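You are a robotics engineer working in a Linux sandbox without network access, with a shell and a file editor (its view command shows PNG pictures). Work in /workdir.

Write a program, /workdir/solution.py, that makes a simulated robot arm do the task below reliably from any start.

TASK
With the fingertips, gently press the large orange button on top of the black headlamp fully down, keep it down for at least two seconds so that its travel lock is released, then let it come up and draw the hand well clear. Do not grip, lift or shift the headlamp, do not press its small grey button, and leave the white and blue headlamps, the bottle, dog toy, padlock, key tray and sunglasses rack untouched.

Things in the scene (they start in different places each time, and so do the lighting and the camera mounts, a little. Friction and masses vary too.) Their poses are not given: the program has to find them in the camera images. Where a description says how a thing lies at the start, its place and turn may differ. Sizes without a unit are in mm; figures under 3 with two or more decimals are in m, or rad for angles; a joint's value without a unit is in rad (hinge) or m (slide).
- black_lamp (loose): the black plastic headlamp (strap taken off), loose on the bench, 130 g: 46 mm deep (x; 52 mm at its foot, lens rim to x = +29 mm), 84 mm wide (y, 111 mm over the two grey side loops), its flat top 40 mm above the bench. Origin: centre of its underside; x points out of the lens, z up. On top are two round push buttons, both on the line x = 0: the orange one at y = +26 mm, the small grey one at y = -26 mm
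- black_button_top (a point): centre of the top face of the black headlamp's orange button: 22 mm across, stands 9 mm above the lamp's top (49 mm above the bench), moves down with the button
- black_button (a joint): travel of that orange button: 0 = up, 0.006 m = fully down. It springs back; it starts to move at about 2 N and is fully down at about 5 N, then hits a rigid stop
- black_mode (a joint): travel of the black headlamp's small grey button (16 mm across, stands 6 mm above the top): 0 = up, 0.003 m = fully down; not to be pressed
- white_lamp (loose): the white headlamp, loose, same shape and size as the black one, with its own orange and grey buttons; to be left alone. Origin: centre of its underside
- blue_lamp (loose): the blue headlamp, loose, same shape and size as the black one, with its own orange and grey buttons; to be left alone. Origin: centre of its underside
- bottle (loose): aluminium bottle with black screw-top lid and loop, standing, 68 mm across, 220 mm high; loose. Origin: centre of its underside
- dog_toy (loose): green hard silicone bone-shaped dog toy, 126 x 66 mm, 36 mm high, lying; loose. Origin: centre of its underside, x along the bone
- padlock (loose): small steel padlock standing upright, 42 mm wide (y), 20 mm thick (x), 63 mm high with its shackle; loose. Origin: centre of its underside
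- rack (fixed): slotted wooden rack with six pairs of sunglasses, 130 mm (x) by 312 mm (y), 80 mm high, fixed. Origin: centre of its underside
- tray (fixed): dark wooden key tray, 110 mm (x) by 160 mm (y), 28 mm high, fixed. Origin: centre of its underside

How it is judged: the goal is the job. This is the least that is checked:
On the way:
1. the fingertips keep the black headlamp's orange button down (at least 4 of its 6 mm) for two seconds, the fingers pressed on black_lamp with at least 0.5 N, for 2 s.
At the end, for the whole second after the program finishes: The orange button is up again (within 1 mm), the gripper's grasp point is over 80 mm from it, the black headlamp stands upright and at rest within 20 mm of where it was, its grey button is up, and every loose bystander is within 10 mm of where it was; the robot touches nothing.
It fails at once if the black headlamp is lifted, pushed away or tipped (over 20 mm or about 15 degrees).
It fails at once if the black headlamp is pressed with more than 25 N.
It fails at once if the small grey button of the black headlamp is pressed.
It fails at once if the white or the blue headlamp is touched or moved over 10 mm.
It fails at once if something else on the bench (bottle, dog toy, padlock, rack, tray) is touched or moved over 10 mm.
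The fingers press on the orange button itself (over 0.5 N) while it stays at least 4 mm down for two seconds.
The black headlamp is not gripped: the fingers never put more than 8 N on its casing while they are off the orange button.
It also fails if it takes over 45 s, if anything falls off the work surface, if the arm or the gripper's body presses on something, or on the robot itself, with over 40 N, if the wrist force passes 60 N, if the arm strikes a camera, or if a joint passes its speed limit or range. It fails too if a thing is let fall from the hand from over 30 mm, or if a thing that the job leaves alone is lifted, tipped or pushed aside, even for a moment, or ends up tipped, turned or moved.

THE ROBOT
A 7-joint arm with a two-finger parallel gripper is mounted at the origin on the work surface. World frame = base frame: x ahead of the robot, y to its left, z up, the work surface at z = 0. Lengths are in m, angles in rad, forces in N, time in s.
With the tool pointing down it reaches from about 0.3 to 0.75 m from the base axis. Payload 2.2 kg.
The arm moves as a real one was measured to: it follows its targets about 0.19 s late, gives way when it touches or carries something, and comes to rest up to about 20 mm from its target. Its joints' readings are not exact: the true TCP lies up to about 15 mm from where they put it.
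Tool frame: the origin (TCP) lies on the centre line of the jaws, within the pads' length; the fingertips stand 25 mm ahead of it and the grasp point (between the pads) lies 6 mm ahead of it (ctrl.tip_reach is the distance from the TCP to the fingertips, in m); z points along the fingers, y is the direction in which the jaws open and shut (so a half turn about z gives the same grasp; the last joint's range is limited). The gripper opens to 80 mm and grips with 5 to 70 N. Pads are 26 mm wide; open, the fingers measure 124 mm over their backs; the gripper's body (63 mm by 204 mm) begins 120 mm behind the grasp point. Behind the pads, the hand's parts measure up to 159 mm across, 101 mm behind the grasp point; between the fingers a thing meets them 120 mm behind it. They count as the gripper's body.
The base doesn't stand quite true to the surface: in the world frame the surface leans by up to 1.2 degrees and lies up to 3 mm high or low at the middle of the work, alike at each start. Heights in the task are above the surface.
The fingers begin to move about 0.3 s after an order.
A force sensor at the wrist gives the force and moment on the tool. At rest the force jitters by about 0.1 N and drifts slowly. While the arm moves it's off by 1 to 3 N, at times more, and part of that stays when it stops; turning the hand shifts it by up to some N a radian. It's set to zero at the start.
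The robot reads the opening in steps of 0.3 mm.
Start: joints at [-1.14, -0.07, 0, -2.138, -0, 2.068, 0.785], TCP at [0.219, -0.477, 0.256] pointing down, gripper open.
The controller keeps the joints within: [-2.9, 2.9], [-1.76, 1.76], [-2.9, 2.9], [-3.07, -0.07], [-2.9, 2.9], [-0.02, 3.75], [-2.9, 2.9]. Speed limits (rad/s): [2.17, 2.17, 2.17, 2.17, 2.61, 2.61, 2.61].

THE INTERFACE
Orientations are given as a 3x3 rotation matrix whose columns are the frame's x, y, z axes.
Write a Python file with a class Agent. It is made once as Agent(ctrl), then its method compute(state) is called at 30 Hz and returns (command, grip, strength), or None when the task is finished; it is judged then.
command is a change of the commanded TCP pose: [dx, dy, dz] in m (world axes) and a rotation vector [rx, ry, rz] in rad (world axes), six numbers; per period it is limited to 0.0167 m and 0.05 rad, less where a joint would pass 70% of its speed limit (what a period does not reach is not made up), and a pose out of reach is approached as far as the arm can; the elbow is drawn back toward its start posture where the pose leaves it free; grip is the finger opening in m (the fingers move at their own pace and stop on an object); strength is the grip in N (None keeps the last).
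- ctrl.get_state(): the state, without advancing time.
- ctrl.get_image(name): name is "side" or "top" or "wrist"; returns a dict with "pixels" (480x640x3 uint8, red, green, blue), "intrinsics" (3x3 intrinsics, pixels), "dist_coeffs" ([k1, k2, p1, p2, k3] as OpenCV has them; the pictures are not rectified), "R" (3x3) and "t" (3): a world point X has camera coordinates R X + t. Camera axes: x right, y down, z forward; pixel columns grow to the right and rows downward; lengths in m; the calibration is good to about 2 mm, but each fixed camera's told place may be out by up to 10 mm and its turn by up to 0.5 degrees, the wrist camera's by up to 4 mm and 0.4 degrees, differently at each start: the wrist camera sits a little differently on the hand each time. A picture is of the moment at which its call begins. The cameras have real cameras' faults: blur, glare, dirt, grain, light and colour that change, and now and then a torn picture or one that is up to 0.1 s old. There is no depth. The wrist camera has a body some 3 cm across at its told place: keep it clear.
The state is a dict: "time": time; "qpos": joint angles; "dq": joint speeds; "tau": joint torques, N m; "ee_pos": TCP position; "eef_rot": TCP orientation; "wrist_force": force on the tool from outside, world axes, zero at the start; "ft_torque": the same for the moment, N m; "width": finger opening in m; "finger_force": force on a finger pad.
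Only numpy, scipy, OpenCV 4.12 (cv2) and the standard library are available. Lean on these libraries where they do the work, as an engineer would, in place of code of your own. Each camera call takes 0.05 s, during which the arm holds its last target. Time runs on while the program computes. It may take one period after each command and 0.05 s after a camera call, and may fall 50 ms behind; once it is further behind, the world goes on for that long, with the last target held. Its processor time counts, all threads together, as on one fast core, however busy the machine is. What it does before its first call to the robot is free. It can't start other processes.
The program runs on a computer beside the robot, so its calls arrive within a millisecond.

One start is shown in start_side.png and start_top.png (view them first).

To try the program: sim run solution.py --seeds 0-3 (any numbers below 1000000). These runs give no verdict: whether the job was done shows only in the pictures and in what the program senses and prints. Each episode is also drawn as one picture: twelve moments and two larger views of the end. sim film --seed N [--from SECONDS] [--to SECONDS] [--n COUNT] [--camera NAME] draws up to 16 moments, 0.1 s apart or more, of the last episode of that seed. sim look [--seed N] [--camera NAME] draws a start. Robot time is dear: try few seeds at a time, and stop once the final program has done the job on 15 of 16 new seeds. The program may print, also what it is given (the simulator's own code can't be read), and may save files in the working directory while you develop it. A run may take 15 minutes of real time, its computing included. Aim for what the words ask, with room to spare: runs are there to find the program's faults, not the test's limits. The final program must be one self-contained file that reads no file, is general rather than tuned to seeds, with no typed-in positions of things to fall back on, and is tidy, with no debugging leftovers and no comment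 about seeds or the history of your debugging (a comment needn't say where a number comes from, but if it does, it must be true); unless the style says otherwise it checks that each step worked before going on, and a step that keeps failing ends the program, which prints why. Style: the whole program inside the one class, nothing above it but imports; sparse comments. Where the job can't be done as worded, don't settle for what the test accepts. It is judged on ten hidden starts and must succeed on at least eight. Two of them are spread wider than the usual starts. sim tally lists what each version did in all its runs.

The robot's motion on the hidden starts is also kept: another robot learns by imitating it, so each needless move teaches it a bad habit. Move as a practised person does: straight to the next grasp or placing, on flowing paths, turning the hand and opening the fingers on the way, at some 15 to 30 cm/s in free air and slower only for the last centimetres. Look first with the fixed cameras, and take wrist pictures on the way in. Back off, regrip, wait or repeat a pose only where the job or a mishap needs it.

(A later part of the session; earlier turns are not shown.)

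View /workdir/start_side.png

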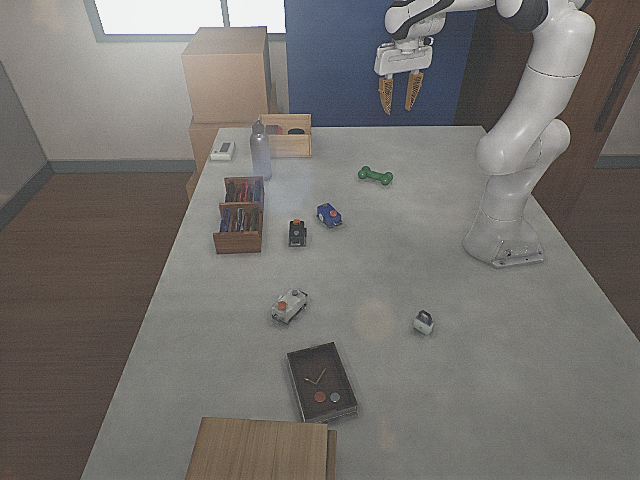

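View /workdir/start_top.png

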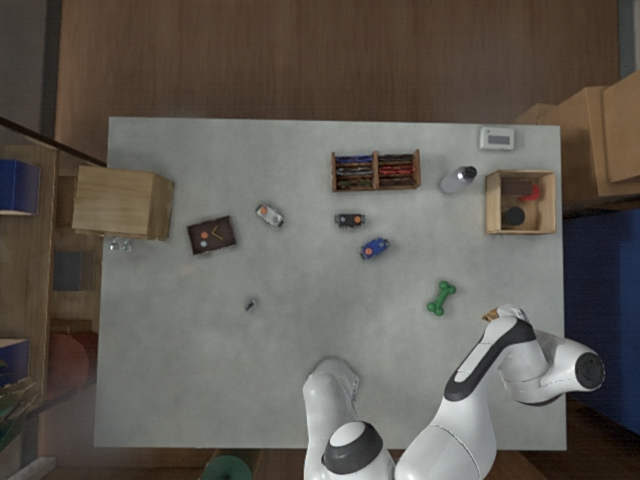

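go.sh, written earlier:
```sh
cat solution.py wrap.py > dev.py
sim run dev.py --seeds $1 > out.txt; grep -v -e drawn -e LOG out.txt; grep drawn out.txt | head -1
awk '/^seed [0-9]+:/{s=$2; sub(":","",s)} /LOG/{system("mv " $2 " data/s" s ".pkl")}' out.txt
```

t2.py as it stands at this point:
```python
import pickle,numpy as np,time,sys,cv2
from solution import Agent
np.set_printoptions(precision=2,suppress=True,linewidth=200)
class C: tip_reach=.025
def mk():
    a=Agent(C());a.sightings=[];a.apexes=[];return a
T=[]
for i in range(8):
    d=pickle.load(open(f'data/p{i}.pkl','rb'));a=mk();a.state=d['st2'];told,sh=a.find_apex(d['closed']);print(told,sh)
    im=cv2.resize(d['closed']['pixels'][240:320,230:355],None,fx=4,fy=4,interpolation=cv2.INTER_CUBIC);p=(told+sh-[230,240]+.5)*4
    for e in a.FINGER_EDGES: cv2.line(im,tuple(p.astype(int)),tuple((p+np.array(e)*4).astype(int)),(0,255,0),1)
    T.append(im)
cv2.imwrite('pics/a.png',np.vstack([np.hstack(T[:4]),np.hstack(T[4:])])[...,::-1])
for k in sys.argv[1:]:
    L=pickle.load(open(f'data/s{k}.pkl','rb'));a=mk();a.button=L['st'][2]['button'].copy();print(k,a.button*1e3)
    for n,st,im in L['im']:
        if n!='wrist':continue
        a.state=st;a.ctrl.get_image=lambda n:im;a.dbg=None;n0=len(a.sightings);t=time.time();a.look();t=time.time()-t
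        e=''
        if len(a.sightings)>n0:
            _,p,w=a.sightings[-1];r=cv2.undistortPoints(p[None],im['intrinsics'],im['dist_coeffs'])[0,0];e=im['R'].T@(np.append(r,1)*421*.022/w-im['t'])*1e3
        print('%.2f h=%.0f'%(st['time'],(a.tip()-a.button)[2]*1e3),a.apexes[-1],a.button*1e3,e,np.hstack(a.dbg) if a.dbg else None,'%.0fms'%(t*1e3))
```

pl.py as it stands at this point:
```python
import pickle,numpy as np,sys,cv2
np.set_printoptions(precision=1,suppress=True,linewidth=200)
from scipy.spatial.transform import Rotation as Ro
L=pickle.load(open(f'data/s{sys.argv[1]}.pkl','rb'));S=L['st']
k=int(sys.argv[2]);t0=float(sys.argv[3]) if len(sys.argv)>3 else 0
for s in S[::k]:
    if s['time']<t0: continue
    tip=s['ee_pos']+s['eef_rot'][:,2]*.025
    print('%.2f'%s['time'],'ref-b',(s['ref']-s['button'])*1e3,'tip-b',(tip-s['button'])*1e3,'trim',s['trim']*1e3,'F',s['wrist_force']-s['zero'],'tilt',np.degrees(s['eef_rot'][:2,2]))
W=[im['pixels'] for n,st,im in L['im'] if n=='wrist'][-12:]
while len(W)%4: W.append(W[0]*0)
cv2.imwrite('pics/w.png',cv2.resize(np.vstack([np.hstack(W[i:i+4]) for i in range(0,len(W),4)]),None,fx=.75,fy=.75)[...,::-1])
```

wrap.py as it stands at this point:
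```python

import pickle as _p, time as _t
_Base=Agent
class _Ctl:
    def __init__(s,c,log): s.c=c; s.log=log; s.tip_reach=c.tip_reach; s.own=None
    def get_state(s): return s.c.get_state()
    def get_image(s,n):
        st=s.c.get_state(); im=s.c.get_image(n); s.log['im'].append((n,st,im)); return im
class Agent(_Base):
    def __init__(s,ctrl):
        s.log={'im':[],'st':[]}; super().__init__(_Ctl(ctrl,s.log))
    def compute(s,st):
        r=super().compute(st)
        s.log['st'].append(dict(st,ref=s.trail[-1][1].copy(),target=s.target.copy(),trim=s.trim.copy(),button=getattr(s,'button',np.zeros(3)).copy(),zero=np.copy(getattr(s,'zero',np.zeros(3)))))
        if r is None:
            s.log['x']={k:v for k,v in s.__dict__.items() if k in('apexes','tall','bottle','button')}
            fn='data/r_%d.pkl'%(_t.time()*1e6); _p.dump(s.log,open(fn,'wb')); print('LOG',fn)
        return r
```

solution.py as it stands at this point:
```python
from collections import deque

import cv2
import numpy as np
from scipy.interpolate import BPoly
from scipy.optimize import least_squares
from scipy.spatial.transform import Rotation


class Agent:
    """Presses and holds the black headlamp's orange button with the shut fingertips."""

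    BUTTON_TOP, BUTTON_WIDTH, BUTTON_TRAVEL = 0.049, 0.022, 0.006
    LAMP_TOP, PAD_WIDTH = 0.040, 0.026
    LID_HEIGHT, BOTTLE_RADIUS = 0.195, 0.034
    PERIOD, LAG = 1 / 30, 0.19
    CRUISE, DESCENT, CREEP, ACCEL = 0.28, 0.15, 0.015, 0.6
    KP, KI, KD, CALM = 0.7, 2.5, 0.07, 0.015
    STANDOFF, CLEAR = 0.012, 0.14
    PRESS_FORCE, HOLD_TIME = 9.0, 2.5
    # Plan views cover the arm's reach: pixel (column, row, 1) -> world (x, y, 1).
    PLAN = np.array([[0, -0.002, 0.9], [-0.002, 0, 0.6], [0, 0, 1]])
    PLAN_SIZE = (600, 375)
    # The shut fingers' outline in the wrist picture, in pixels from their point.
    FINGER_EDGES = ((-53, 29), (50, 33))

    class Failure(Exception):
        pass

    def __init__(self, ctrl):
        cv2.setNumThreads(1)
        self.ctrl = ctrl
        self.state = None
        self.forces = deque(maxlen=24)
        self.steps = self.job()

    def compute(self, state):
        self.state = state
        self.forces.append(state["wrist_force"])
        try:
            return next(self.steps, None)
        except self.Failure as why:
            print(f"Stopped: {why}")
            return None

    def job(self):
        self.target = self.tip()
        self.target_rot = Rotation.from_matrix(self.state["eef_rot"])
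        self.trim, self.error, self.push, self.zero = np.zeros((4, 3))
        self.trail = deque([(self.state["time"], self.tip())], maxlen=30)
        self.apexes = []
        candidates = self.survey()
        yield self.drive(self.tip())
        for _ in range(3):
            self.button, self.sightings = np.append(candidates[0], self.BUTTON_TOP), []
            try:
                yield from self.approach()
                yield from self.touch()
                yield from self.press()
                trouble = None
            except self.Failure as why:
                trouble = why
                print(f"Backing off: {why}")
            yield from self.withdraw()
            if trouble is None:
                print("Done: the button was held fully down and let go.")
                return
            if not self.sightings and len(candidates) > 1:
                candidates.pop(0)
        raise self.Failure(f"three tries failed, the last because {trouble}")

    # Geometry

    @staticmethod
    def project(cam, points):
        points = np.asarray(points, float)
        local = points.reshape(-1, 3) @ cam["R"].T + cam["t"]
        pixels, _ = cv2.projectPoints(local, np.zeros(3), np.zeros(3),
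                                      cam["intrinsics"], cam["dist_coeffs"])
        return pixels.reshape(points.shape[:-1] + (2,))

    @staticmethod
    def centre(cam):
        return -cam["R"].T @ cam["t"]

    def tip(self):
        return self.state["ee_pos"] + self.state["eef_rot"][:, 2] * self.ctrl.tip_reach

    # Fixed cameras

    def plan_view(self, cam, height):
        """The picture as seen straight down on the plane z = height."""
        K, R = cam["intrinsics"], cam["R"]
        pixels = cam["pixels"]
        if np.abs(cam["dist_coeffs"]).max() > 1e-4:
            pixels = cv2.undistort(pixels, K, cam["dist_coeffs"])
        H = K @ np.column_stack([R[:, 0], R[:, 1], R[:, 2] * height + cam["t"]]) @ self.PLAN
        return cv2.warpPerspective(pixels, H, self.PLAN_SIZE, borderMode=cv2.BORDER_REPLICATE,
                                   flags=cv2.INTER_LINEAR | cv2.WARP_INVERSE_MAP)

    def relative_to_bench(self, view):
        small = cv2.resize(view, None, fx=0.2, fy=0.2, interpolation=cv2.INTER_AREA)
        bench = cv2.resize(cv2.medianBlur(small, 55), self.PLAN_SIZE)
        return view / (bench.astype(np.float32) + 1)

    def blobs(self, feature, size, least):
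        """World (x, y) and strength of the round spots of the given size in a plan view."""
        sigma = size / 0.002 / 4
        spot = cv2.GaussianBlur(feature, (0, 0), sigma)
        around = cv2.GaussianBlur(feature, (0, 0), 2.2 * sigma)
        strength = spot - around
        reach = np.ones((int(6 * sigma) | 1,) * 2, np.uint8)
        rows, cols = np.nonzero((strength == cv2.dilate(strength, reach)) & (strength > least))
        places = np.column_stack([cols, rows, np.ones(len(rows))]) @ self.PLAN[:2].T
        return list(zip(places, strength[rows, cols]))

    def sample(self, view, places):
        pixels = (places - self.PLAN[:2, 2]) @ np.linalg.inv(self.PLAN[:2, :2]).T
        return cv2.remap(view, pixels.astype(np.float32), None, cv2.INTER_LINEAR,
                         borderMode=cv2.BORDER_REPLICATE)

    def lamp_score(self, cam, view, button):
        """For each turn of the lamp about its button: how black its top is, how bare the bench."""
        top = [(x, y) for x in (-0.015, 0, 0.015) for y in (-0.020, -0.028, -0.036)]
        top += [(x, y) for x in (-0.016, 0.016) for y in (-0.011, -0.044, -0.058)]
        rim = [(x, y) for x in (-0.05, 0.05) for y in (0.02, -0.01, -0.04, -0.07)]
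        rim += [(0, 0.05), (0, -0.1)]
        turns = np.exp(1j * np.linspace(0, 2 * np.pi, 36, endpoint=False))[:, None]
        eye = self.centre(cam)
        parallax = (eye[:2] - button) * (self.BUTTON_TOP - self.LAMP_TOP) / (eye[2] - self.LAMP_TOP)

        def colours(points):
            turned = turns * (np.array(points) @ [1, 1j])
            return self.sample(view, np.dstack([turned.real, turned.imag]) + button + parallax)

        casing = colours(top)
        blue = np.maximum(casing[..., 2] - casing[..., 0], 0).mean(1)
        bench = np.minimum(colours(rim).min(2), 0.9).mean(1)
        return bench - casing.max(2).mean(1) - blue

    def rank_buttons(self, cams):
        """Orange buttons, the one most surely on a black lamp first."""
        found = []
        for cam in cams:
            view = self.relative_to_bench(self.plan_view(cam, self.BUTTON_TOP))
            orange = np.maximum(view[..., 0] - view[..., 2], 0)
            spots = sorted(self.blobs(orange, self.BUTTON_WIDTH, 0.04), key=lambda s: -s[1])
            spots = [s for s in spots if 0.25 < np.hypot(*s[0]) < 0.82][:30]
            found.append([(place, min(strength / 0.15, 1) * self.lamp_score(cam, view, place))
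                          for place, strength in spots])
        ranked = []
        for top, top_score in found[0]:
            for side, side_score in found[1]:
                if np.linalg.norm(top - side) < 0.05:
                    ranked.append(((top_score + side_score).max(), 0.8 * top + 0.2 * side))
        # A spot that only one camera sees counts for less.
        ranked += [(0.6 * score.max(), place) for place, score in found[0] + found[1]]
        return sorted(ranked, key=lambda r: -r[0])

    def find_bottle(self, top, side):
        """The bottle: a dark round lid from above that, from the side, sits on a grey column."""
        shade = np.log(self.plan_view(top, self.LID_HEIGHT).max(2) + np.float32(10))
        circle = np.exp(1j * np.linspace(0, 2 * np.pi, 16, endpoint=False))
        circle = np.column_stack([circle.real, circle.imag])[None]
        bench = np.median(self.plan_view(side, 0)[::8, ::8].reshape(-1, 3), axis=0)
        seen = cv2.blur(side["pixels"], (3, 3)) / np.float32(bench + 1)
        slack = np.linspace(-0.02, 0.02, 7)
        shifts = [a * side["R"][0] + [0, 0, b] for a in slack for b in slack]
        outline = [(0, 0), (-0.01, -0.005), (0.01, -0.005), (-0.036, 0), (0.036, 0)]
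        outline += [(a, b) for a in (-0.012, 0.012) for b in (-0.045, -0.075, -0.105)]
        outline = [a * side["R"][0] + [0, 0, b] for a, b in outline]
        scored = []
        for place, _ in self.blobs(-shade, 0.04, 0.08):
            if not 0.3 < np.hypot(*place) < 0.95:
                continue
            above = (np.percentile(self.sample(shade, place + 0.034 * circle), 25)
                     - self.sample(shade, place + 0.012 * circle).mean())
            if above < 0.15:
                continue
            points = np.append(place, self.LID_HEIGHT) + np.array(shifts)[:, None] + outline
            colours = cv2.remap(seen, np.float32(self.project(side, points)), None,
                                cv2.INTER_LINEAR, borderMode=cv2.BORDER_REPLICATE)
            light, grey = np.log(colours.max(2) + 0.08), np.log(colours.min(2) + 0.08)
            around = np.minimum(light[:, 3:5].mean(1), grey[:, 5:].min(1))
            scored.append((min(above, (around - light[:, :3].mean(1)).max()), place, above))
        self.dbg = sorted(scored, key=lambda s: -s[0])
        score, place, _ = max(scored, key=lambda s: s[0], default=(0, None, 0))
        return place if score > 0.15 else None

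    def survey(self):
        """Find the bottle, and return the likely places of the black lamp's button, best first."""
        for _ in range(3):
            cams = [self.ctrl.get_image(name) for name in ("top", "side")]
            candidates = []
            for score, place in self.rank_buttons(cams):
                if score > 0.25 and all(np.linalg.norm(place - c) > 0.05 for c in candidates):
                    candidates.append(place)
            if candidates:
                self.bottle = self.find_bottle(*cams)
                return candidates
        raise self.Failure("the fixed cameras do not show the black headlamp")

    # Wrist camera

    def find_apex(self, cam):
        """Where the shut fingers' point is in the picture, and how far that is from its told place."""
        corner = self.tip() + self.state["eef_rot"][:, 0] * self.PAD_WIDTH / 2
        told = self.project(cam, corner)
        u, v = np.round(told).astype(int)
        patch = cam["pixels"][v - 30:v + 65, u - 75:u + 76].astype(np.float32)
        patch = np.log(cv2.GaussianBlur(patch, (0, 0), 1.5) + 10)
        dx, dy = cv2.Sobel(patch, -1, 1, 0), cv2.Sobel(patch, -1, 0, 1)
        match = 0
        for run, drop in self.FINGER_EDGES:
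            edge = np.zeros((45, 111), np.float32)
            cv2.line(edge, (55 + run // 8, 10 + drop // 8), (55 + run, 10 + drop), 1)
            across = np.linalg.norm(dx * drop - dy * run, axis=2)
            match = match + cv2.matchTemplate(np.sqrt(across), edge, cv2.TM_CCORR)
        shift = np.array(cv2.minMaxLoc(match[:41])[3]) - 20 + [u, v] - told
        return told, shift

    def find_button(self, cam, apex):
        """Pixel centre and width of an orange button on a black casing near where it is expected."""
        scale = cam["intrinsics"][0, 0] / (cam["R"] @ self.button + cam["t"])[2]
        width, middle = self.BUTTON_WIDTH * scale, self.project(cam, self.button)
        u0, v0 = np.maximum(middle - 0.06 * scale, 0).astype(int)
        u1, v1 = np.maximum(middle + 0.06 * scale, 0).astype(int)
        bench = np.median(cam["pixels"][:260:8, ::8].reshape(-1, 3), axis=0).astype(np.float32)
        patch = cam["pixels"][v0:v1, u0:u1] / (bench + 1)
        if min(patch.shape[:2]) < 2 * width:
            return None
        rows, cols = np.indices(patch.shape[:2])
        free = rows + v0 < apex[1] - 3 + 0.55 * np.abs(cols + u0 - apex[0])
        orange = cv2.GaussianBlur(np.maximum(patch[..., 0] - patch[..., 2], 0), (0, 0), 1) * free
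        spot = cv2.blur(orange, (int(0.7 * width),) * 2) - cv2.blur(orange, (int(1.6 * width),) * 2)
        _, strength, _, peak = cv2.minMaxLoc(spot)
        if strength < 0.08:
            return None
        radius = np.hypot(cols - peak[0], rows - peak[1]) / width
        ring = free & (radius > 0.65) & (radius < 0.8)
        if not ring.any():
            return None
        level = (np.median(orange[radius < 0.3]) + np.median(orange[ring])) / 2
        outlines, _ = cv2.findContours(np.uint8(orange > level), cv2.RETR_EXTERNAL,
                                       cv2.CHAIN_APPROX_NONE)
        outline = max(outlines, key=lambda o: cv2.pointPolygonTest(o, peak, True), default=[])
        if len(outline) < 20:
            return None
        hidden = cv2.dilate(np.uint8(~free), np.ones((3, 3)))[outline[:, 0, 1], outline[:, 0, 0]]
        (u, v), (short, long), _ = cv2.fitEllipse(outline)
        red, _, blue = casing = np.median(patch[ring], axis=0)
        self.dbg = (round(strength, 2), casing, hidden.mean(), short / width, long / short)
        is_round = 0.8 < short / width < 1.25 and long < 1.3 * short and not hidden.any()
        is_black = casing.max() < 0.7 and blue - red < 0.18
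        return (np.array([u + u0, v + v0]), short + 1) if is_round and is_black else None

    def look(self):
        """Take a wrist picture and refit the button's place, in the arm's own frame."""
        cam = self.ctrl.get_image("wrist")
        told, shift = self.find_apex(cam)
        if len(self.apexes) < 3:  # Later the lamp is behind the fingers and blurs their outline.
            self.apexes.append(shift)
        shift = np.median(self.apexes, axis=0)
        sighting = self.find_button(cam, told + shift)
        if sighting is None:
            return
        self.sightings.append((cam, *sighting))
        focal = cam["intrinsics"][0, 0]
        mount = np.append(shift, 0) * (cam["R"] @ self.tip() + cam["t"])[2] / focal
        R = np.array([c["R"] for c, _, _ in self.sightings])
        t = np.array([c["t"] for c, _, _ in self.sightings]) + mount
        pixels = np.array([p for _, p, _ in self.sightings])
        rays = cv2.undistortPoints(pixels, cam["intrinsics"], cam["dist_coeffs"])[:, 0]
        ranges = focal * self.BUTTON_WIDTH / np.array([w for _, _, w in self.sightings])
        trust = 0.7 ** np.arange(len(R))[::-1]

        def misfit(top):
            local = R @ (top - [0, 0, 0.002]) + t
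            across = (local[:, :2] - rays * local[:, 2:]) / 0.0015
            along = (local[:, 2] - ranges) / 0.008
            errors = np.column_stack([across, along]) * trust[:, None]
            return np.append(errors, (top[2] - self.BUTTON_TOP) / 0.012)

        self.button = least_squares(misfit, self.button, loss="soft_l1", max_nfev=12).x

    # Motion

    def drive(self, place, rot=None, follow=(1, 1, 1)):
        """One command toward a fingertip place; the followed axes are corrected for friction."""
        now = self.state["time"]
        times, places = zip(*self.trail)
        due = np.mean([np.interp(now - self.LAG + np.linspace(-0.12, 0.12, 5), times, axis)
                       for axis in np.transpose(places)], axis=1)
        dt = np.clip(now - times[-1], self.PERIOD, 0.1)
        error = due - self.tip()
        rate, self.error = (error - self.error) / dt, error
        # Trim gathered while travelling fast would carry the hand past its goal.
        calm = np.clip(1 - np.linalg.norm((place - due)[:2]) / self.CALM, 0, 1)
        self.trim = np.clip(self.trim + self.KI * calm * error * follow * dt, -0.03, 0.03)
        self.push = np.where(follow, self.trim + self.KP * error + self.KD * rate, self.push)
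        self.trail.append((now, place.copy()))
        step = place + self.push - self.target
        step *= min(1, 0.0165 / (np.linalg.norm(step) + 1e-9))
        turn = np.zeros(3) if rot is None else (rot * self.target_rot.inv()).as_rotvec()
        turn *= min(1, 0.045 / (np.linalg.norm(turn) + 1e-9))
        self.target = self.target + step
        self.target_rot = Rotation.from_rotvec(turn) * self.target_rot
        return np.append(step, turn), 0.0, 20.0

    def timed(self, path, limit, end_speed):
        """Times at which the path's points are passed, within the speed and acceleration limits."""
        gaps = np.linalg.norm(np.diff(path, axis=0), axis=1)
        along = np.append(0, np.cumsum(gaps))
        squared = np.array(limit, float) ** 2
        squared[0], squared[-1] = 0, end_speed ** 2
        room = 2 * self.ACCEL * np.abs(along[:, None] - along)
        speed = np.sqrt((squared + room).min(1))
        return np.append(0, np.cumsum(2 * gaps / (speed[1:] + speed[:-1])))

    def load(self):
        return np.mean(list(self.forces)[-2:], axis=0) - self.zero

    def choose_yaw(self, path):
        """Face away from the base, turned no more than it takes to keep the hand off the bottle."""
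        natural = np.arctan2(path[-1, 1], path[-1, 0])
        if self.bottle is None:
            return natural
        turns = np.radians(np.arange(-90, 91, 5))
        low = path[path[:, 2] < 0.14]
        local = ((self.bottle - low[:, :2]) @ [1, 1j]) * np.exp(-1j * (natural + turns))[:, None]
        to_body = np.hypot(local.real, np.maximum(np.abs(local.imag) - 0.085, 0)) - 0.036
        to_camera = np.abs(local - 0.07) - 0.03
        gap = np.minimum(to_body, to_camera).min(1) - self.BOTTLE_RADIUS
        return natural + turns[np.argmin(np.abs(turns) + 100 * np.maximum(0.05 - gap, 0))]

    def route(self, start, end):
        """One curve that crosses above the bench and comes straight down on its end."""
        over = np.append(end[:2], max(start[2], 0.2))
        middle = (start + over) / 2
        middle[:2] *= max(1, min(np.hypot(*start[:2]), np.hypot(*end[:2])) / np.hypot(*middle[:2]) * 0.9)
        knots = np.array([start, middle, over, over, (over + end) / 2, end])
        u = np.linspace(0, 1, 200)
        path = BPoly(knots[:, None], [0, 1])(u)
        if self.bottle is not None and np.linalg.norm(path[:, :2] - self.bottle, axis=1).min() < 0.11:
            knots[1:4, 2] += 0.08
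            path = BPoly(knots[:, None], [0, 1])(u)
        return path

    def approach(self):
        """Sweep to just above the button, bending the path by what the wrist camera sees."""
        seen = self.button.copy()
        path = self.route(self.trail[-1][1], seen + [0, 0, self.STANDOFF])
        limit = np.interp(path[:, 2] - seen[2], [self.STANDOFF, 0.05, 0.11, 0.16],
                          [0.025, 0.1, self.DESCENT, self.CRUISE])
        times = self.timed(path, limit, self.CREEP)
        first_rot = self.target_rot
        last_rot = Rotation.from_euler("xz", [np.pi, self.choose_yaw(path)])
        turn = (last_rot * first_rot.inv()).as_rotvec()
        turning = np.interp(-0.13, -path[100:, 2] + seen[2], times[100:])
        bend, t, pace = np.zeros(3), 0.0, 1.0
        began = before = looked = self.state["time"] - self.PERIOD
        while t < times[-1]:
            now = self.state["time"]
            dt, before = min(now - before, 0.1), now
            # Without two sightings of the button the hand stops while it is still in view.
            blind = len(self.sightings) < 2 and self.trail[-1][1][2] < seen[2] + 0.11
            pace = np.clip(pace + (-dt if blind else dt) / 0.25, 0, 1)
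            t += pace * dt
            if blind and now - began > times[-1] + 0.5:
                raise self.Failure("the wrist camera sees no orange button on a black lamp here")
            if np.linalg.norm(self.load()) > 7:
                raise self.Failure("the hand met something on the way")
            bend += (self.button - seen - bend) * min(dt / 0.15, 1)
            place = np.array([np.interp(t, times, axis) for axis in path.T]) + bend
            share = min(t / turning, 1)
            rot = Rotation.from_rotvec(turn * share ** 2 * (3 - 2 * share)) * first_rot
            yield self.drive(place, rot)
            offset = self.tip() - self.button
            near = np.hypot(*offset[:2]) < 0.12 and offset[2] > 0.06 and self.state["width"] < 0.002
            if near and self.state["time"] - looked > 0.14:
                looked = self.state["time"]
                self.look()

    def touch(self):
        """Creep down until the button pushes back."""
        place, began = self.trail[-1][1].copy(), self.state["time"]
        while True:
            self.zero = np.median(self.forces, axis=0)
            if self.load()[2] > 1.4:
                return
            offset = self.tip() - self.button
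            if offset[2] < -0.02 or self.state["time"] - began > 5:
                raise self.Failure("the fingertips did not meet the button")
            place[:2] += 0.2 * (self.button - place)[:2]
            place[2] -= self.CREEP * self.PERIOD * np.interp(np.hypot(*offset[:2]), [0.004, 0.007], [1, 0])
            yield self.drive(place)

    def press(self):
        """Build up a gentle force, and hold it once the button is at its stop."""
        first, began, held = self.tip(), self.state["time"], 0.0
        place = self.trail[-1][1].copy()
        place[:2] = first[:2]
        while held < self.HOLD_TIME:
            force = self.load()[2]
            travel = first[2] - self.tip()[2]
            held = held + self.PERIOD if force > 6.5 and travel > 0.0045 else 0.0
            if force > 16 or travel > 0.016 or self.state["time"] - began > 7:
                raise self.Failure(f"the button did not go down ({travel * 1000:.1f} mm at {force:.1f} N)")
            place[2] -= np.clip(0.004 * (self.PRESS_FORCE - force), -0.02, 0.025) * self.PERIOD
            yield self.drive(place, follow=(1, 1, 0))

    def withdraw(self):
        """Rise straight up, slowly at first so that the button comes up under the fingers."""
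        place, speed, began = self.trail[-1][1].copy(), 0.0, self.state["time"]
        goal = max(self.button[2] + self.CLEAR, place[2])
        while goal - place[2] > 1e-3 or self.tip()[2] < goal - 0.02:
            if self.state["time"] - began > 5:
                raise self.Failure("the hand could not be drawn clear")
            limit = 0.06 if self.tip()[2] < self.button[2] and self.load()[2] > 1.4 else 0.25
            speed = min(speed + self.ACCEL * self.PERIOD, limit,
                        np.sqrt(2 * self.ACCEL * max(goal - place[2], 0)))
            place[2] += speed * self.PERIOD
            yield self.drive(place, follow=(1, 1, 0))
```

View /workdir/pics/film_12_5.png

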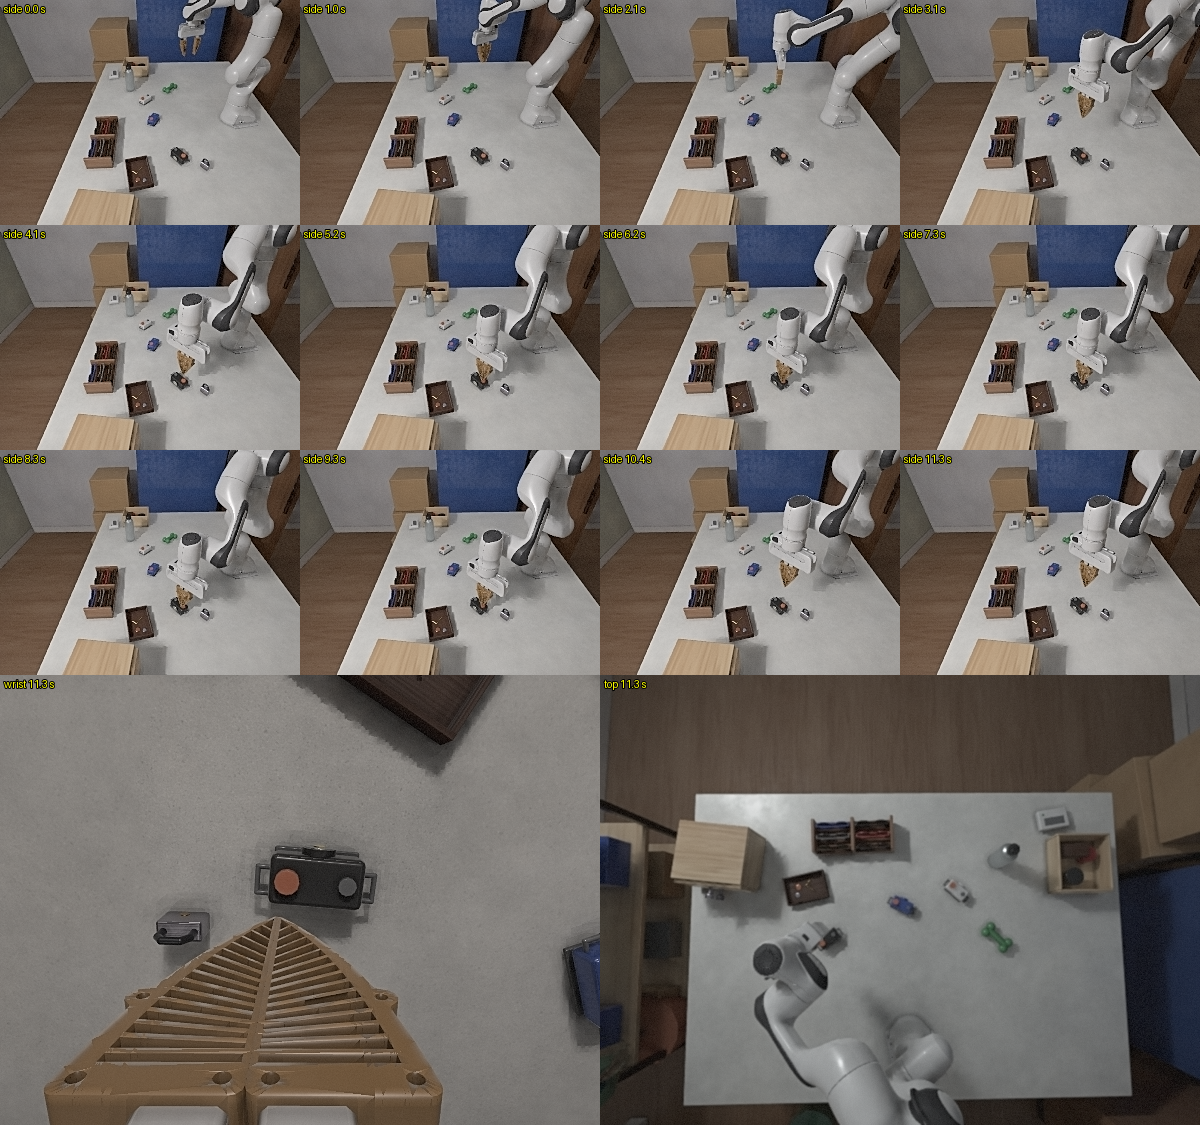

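```bash
cd /workdir; python3 - <<'E'
s=open('solution.py').read()
def rep(a,b):
    global s
    assert s.count(a)==1,a
    s=s.replace(a,b)
a=s.index('    def press(self):')
s=s[:a]+'''    def press(self):
        """Build up a gentle force, and hold it once the button is at its stop."""
        self.contact, began, held = self.tip(), self.state["time"], 0.0
        place = np.append(self.contact[:2], self.trail[-1][1][2])
        while held < self.HOLD_TIME:
            force, travel = self.load()[2], self.contact[2] - self.tip()[2]
            down = force > 6 and travel > 0.75 * self.BUTTON_TRAVEL
            held = held + self.PERIOD if down else 0.0
            rigid = force > 5.5 and travel < 0.0015
            if rigid or force > 16 or travel > 0.014 or self.state["time"] - began > 7:
                raise self.Failure(f"the press went wrong, {travel * 1000:.1f} mm at {force:.1f} N")
            speed = np.interp(self.PRESS_FORCE - force, [-6, 0, 3, 6], [-0.015, 0, 0.007, 0.024])
            place[2] -= speed * self.PERIOD
            yield self.drive(place, follow=(not down, not down, False))

    def withdraw(self):
        """Rise straight up, slowly at first so that the button comes up under the fingers."""
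        place, speed, began = self.trail[-1][1].copy(), 0.0, self.state["time"]
        goal = max(self.button[2] + self.CLEAR, place[2])
        self.parted = None
        while goal - place[2] > 1e-3 or self.tip()[2] < goal - 0.02:
            if self.state["time"] - began > 5:
                raise self.Failure("the hand could not be drawn clear")
            if self.parted is None and self.load()[2] < 1:
                self.parted = self.tip()
            speed = min(speed + self.ACCEL * self.PERIOD, 0.06 if self.parted is None else 0.25,
                        np.sqrt(2 * self.ACCEL * max(goal - place[2], 0)))
            place[2] += speed * self.PERIOD
            yield self.drive(place, follow=(True, True, False))

    def confirm(self):
        """Check that the button came up and that the lamp is where it was."""
        if self.parted is None or self.parted[2] < self.contact[2] - 0.002:
            raise self.Failure("the button did not follow the fingers back up")
        before, self.sightings = self.button.copy(), []
        for _ in range(3):
            self.look()
            shift = np.linalg.norm((self.button - before)[:2])
            if self.sightings and shift < 0.01:
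                print(f"Done: button held down and let go, lamp seen {shift * 1000:.0f} mm from its place.")
                return
        raise self.Failure("the button was pressed, but the lamp is not seen in its place")
'''
rep('''                print("Done: the button was held fully down and let go.")
                return
''','''                return self.confirm()
''')
rep('''        candidates = self.survey()
        yield self.drive(self.tip())
''','''        yield self.drive(self.tip())  # The fingers begin to shut while the cameras look.
        candidates = self.survey()
        self.state = self.ctrl.get_state()
''')
rep('''        limit = np.interp(path[:, 2] - seen[2], [self.STANDOFF, 0.05, 0.11, 0.16],
                          [0.025, 0.1, self.DESCENT, self.CRUISE])
''','''        # A short way is taken more slowly, so that the fingers are shut on arrival.
        cruise = np.clip(np.linalg.norm((path[-1] - path[0])[:2]) / 1.4, self.DESCENT, self.CRUISE)
        limit = np.interp(path[:, 2] - seen[2], [self.STANDOFF, 0.05, 0.11, 0.16],
                          [0.03, 0.1, self.DESCENT, cruise])
''')
rep("0.28, 0.15, 0.015, 0.6","0.28, 0.15, 0.018, 0.6")
rep("= 9.0, 2.5","= 8.5, 2.5")
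open('solution.py','w').write(s)
E
sed -i "s/'bottle','button')/'bottle','button','contact','parted')/" wrap.py
cat > sm.py <<'E'
import pickle,numpy as np,sys,cv2
np.set_printoptions(precision=1,suppress=True,linewidth=200)
T=[]
for k in range(int(sys.argv[1]),int(sys.argv[2])+1):
    L=pickle.load(open(f'data/s{k}.pkl','rb'));S=L['st'];x=L['x']
    t=np.array([s['time'] for s in S]);tip=np.array([s['ee_pos']+s['eef_rot'][:,2]*.025 for s in S]);F=np.array([s['wrist_force']-s['zero'] for s in S])
    if 'contact' not in x: print(k,'NO CONTACT');continue
    i=np.argmin(np.linalg.norm(tip-x['contact'],axis=1));b=S[i]['button'];R=S[i]['eef_rot'];tr=(x['contact'][2]-tip[:,2])*1e3
    d=tr>5.3;on=tr>0
    az=np.degrees(np.arctan2(R[1,0],R[0,0])-np.arctan2(b[1],b[0]))
    print(k,'b',b*1e3,'corr',(b-S[1]['button'])*1e3,'t %.1f'%t[i],'err',R.T@(x['contact']-b)*1e3,'trav %.1f hold %.1f Fpk %.1f Fxy %.1f slide %.1f part %.1f'%(np.median(tr[d]),d.sum()/30,F[:,2].max(),np.hypot(*F[on,:2].T).max(),np.linalg.norm((tip[on]-x['contact'])[:,:2],axis=1).max()*1e3,(x['parted']-x['contact'])[2]*1e3),'az %.0f'%az,'bot %.0f'%(np.linalg.norm(x['bottle']-b[:2])*1e3),'apex',np.ptp(x['apexes'],axis=0),'maxdt %.2f'%np.diff(t)[2:].max(),'end %.0f'%((tip[-1]-b)[2]*1e3))
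    W=[im['pixels'] for n,st,im in L['im'] if n=='wrist'];T.append(np.vstack([w[110:330,190:430] for w in(W[1],W[-2],W[-1])]))
T+=[T[0]*0]*(-len(T)%8)
cv2.imwrite('pics/w.png',np.vstack([np.hstack(T[i:i+8]) for i in range(0,len(T),8)])[...,::-1])
E
bash go.sh 8-13; python3 sm.py 8 13
```

View /workdir/pics/w.png

```text
seed 8: ran (9.82 s)
  peaks (forces smoothed over 0.04 s; joint_speed as a share of its limit): {'wrist_N': 8.98, 'joint_speed': 0.25}
  printed:
    Done: button held down and let go, lamp seen 5 mm from its place.
seed 9: ran (11.03 s)
  peaks (forces smoothed over 0.04 s; joint_speed as a share of its limit): {'wrist_N': 12.05, 'joint_speed': 0.26}
  printed:
    Done: button held down and let go, lamp seen 6 mm from its place.
seed 10: ran (11.1 s)
  peaks (forces smoothed over 0.04 s; joint_speed as a share of its limit): {'wrist_N': 10.76, 'joint_speed': 0.25}
  printed:
    Done: button held down and let go, lamp seen 5 mm from its place.
seed 11: ran (9.6 s)
  peaks (forces smoothed over 0.04 s; joint_speed as a share of its limit): {'wrist_N': 9.07, 'joint_speed': 0.26}
  printed:
    Done: button held down and let go, lamp seen 4 mm from its place.
seed 12: ran (11.87 s)
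  peaks (forces smoothed over 0.04 s; joint_speed as a share of its limit): {'wrist_N': 10.45, 'joint_speed': 0.34}
  printed:
    Done: button held down and let go, lamp seen 2 mm from its place.
seed 13: ran (11.4 s)
  peaks (forces smoothed over 0.04 s; joint_speed as a share of its limit): {'wrist_N': 11.11, 'joint_speed': 0.26}
  printed:
    Done: button held down and let go, lamp seen 4 mm from its place.
6 run
seed 8 drawn, picture: /workdir/pics/film_18_8.png
8 b [ 422.5 -273.3   50.8] corr [ 1.3 -6.9  1.8] t 3.9 err [0.2 0.  0.6] trav 6.1 hold 3.0 Fpk 8.8 Fxy 2.1 slide 5.1 part 1.9 az 1 bot 274 apex [0.9 0. ] maxdt 0.08 end 123
9 b [419.  249.6  58.6] corr [ -1.4 -10.4   9.6] t 5.3 err [ 0.3 -0.   0.7] trav 6.2 hold 2.9 Fpk 11.4 Fxy 3.9 slide 4.3 part 2.0 az 2 bot 695 apex [1. 1.] maxdt 0.08 end 123
10 b [552.5 228.2  57.1] corr [ 6.9 -9.4  8.1] t 5.3 err [ 0.5  1.7 -0.7] trav 6.1 hold 2.9 Fpk 10.5 Fxy 2.4 slide 3.7 part 1.8 az 2 bot 663 apex [0.1 1. ] maxdt 0.08 end 124
11 b [ 342.1 -319.4   47.3] corr [ 3.3 -9.8 -1.7] t 3.8 err [ 0.1 -0.5 -2.3] trav 6.0 hold 3.0 Fpk 8.9 Fxy 2.5 slide 4.4 part 1.2 az 1 bot 343 apex [0.1 0. ] maxdt 0.08 end 123
12 b [641.9 286.1  65.2] corr [  9.1 -11.1  16.2] t 6.0 err [0.2 0.  5.8] trav 6.3 hold 2.9 Fpk 10.3 Fxy 2.6 slide 1.9 part 1.3 az 1 bot 642 apex [2.1 2. ] maxdt 0.08 end 122
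13 b [508.6 283.2  61.3] corr [  3.4 -10.   12.3] t 5.6 err [0.5 1.4 2.5] trav 6.3 hold 2.9 Fpk 11.1 Fxy 3.1 slide 2.6 part 1.6 az 2 bot 662 apex [1. 0.] maxdt 0.08 end 123
```

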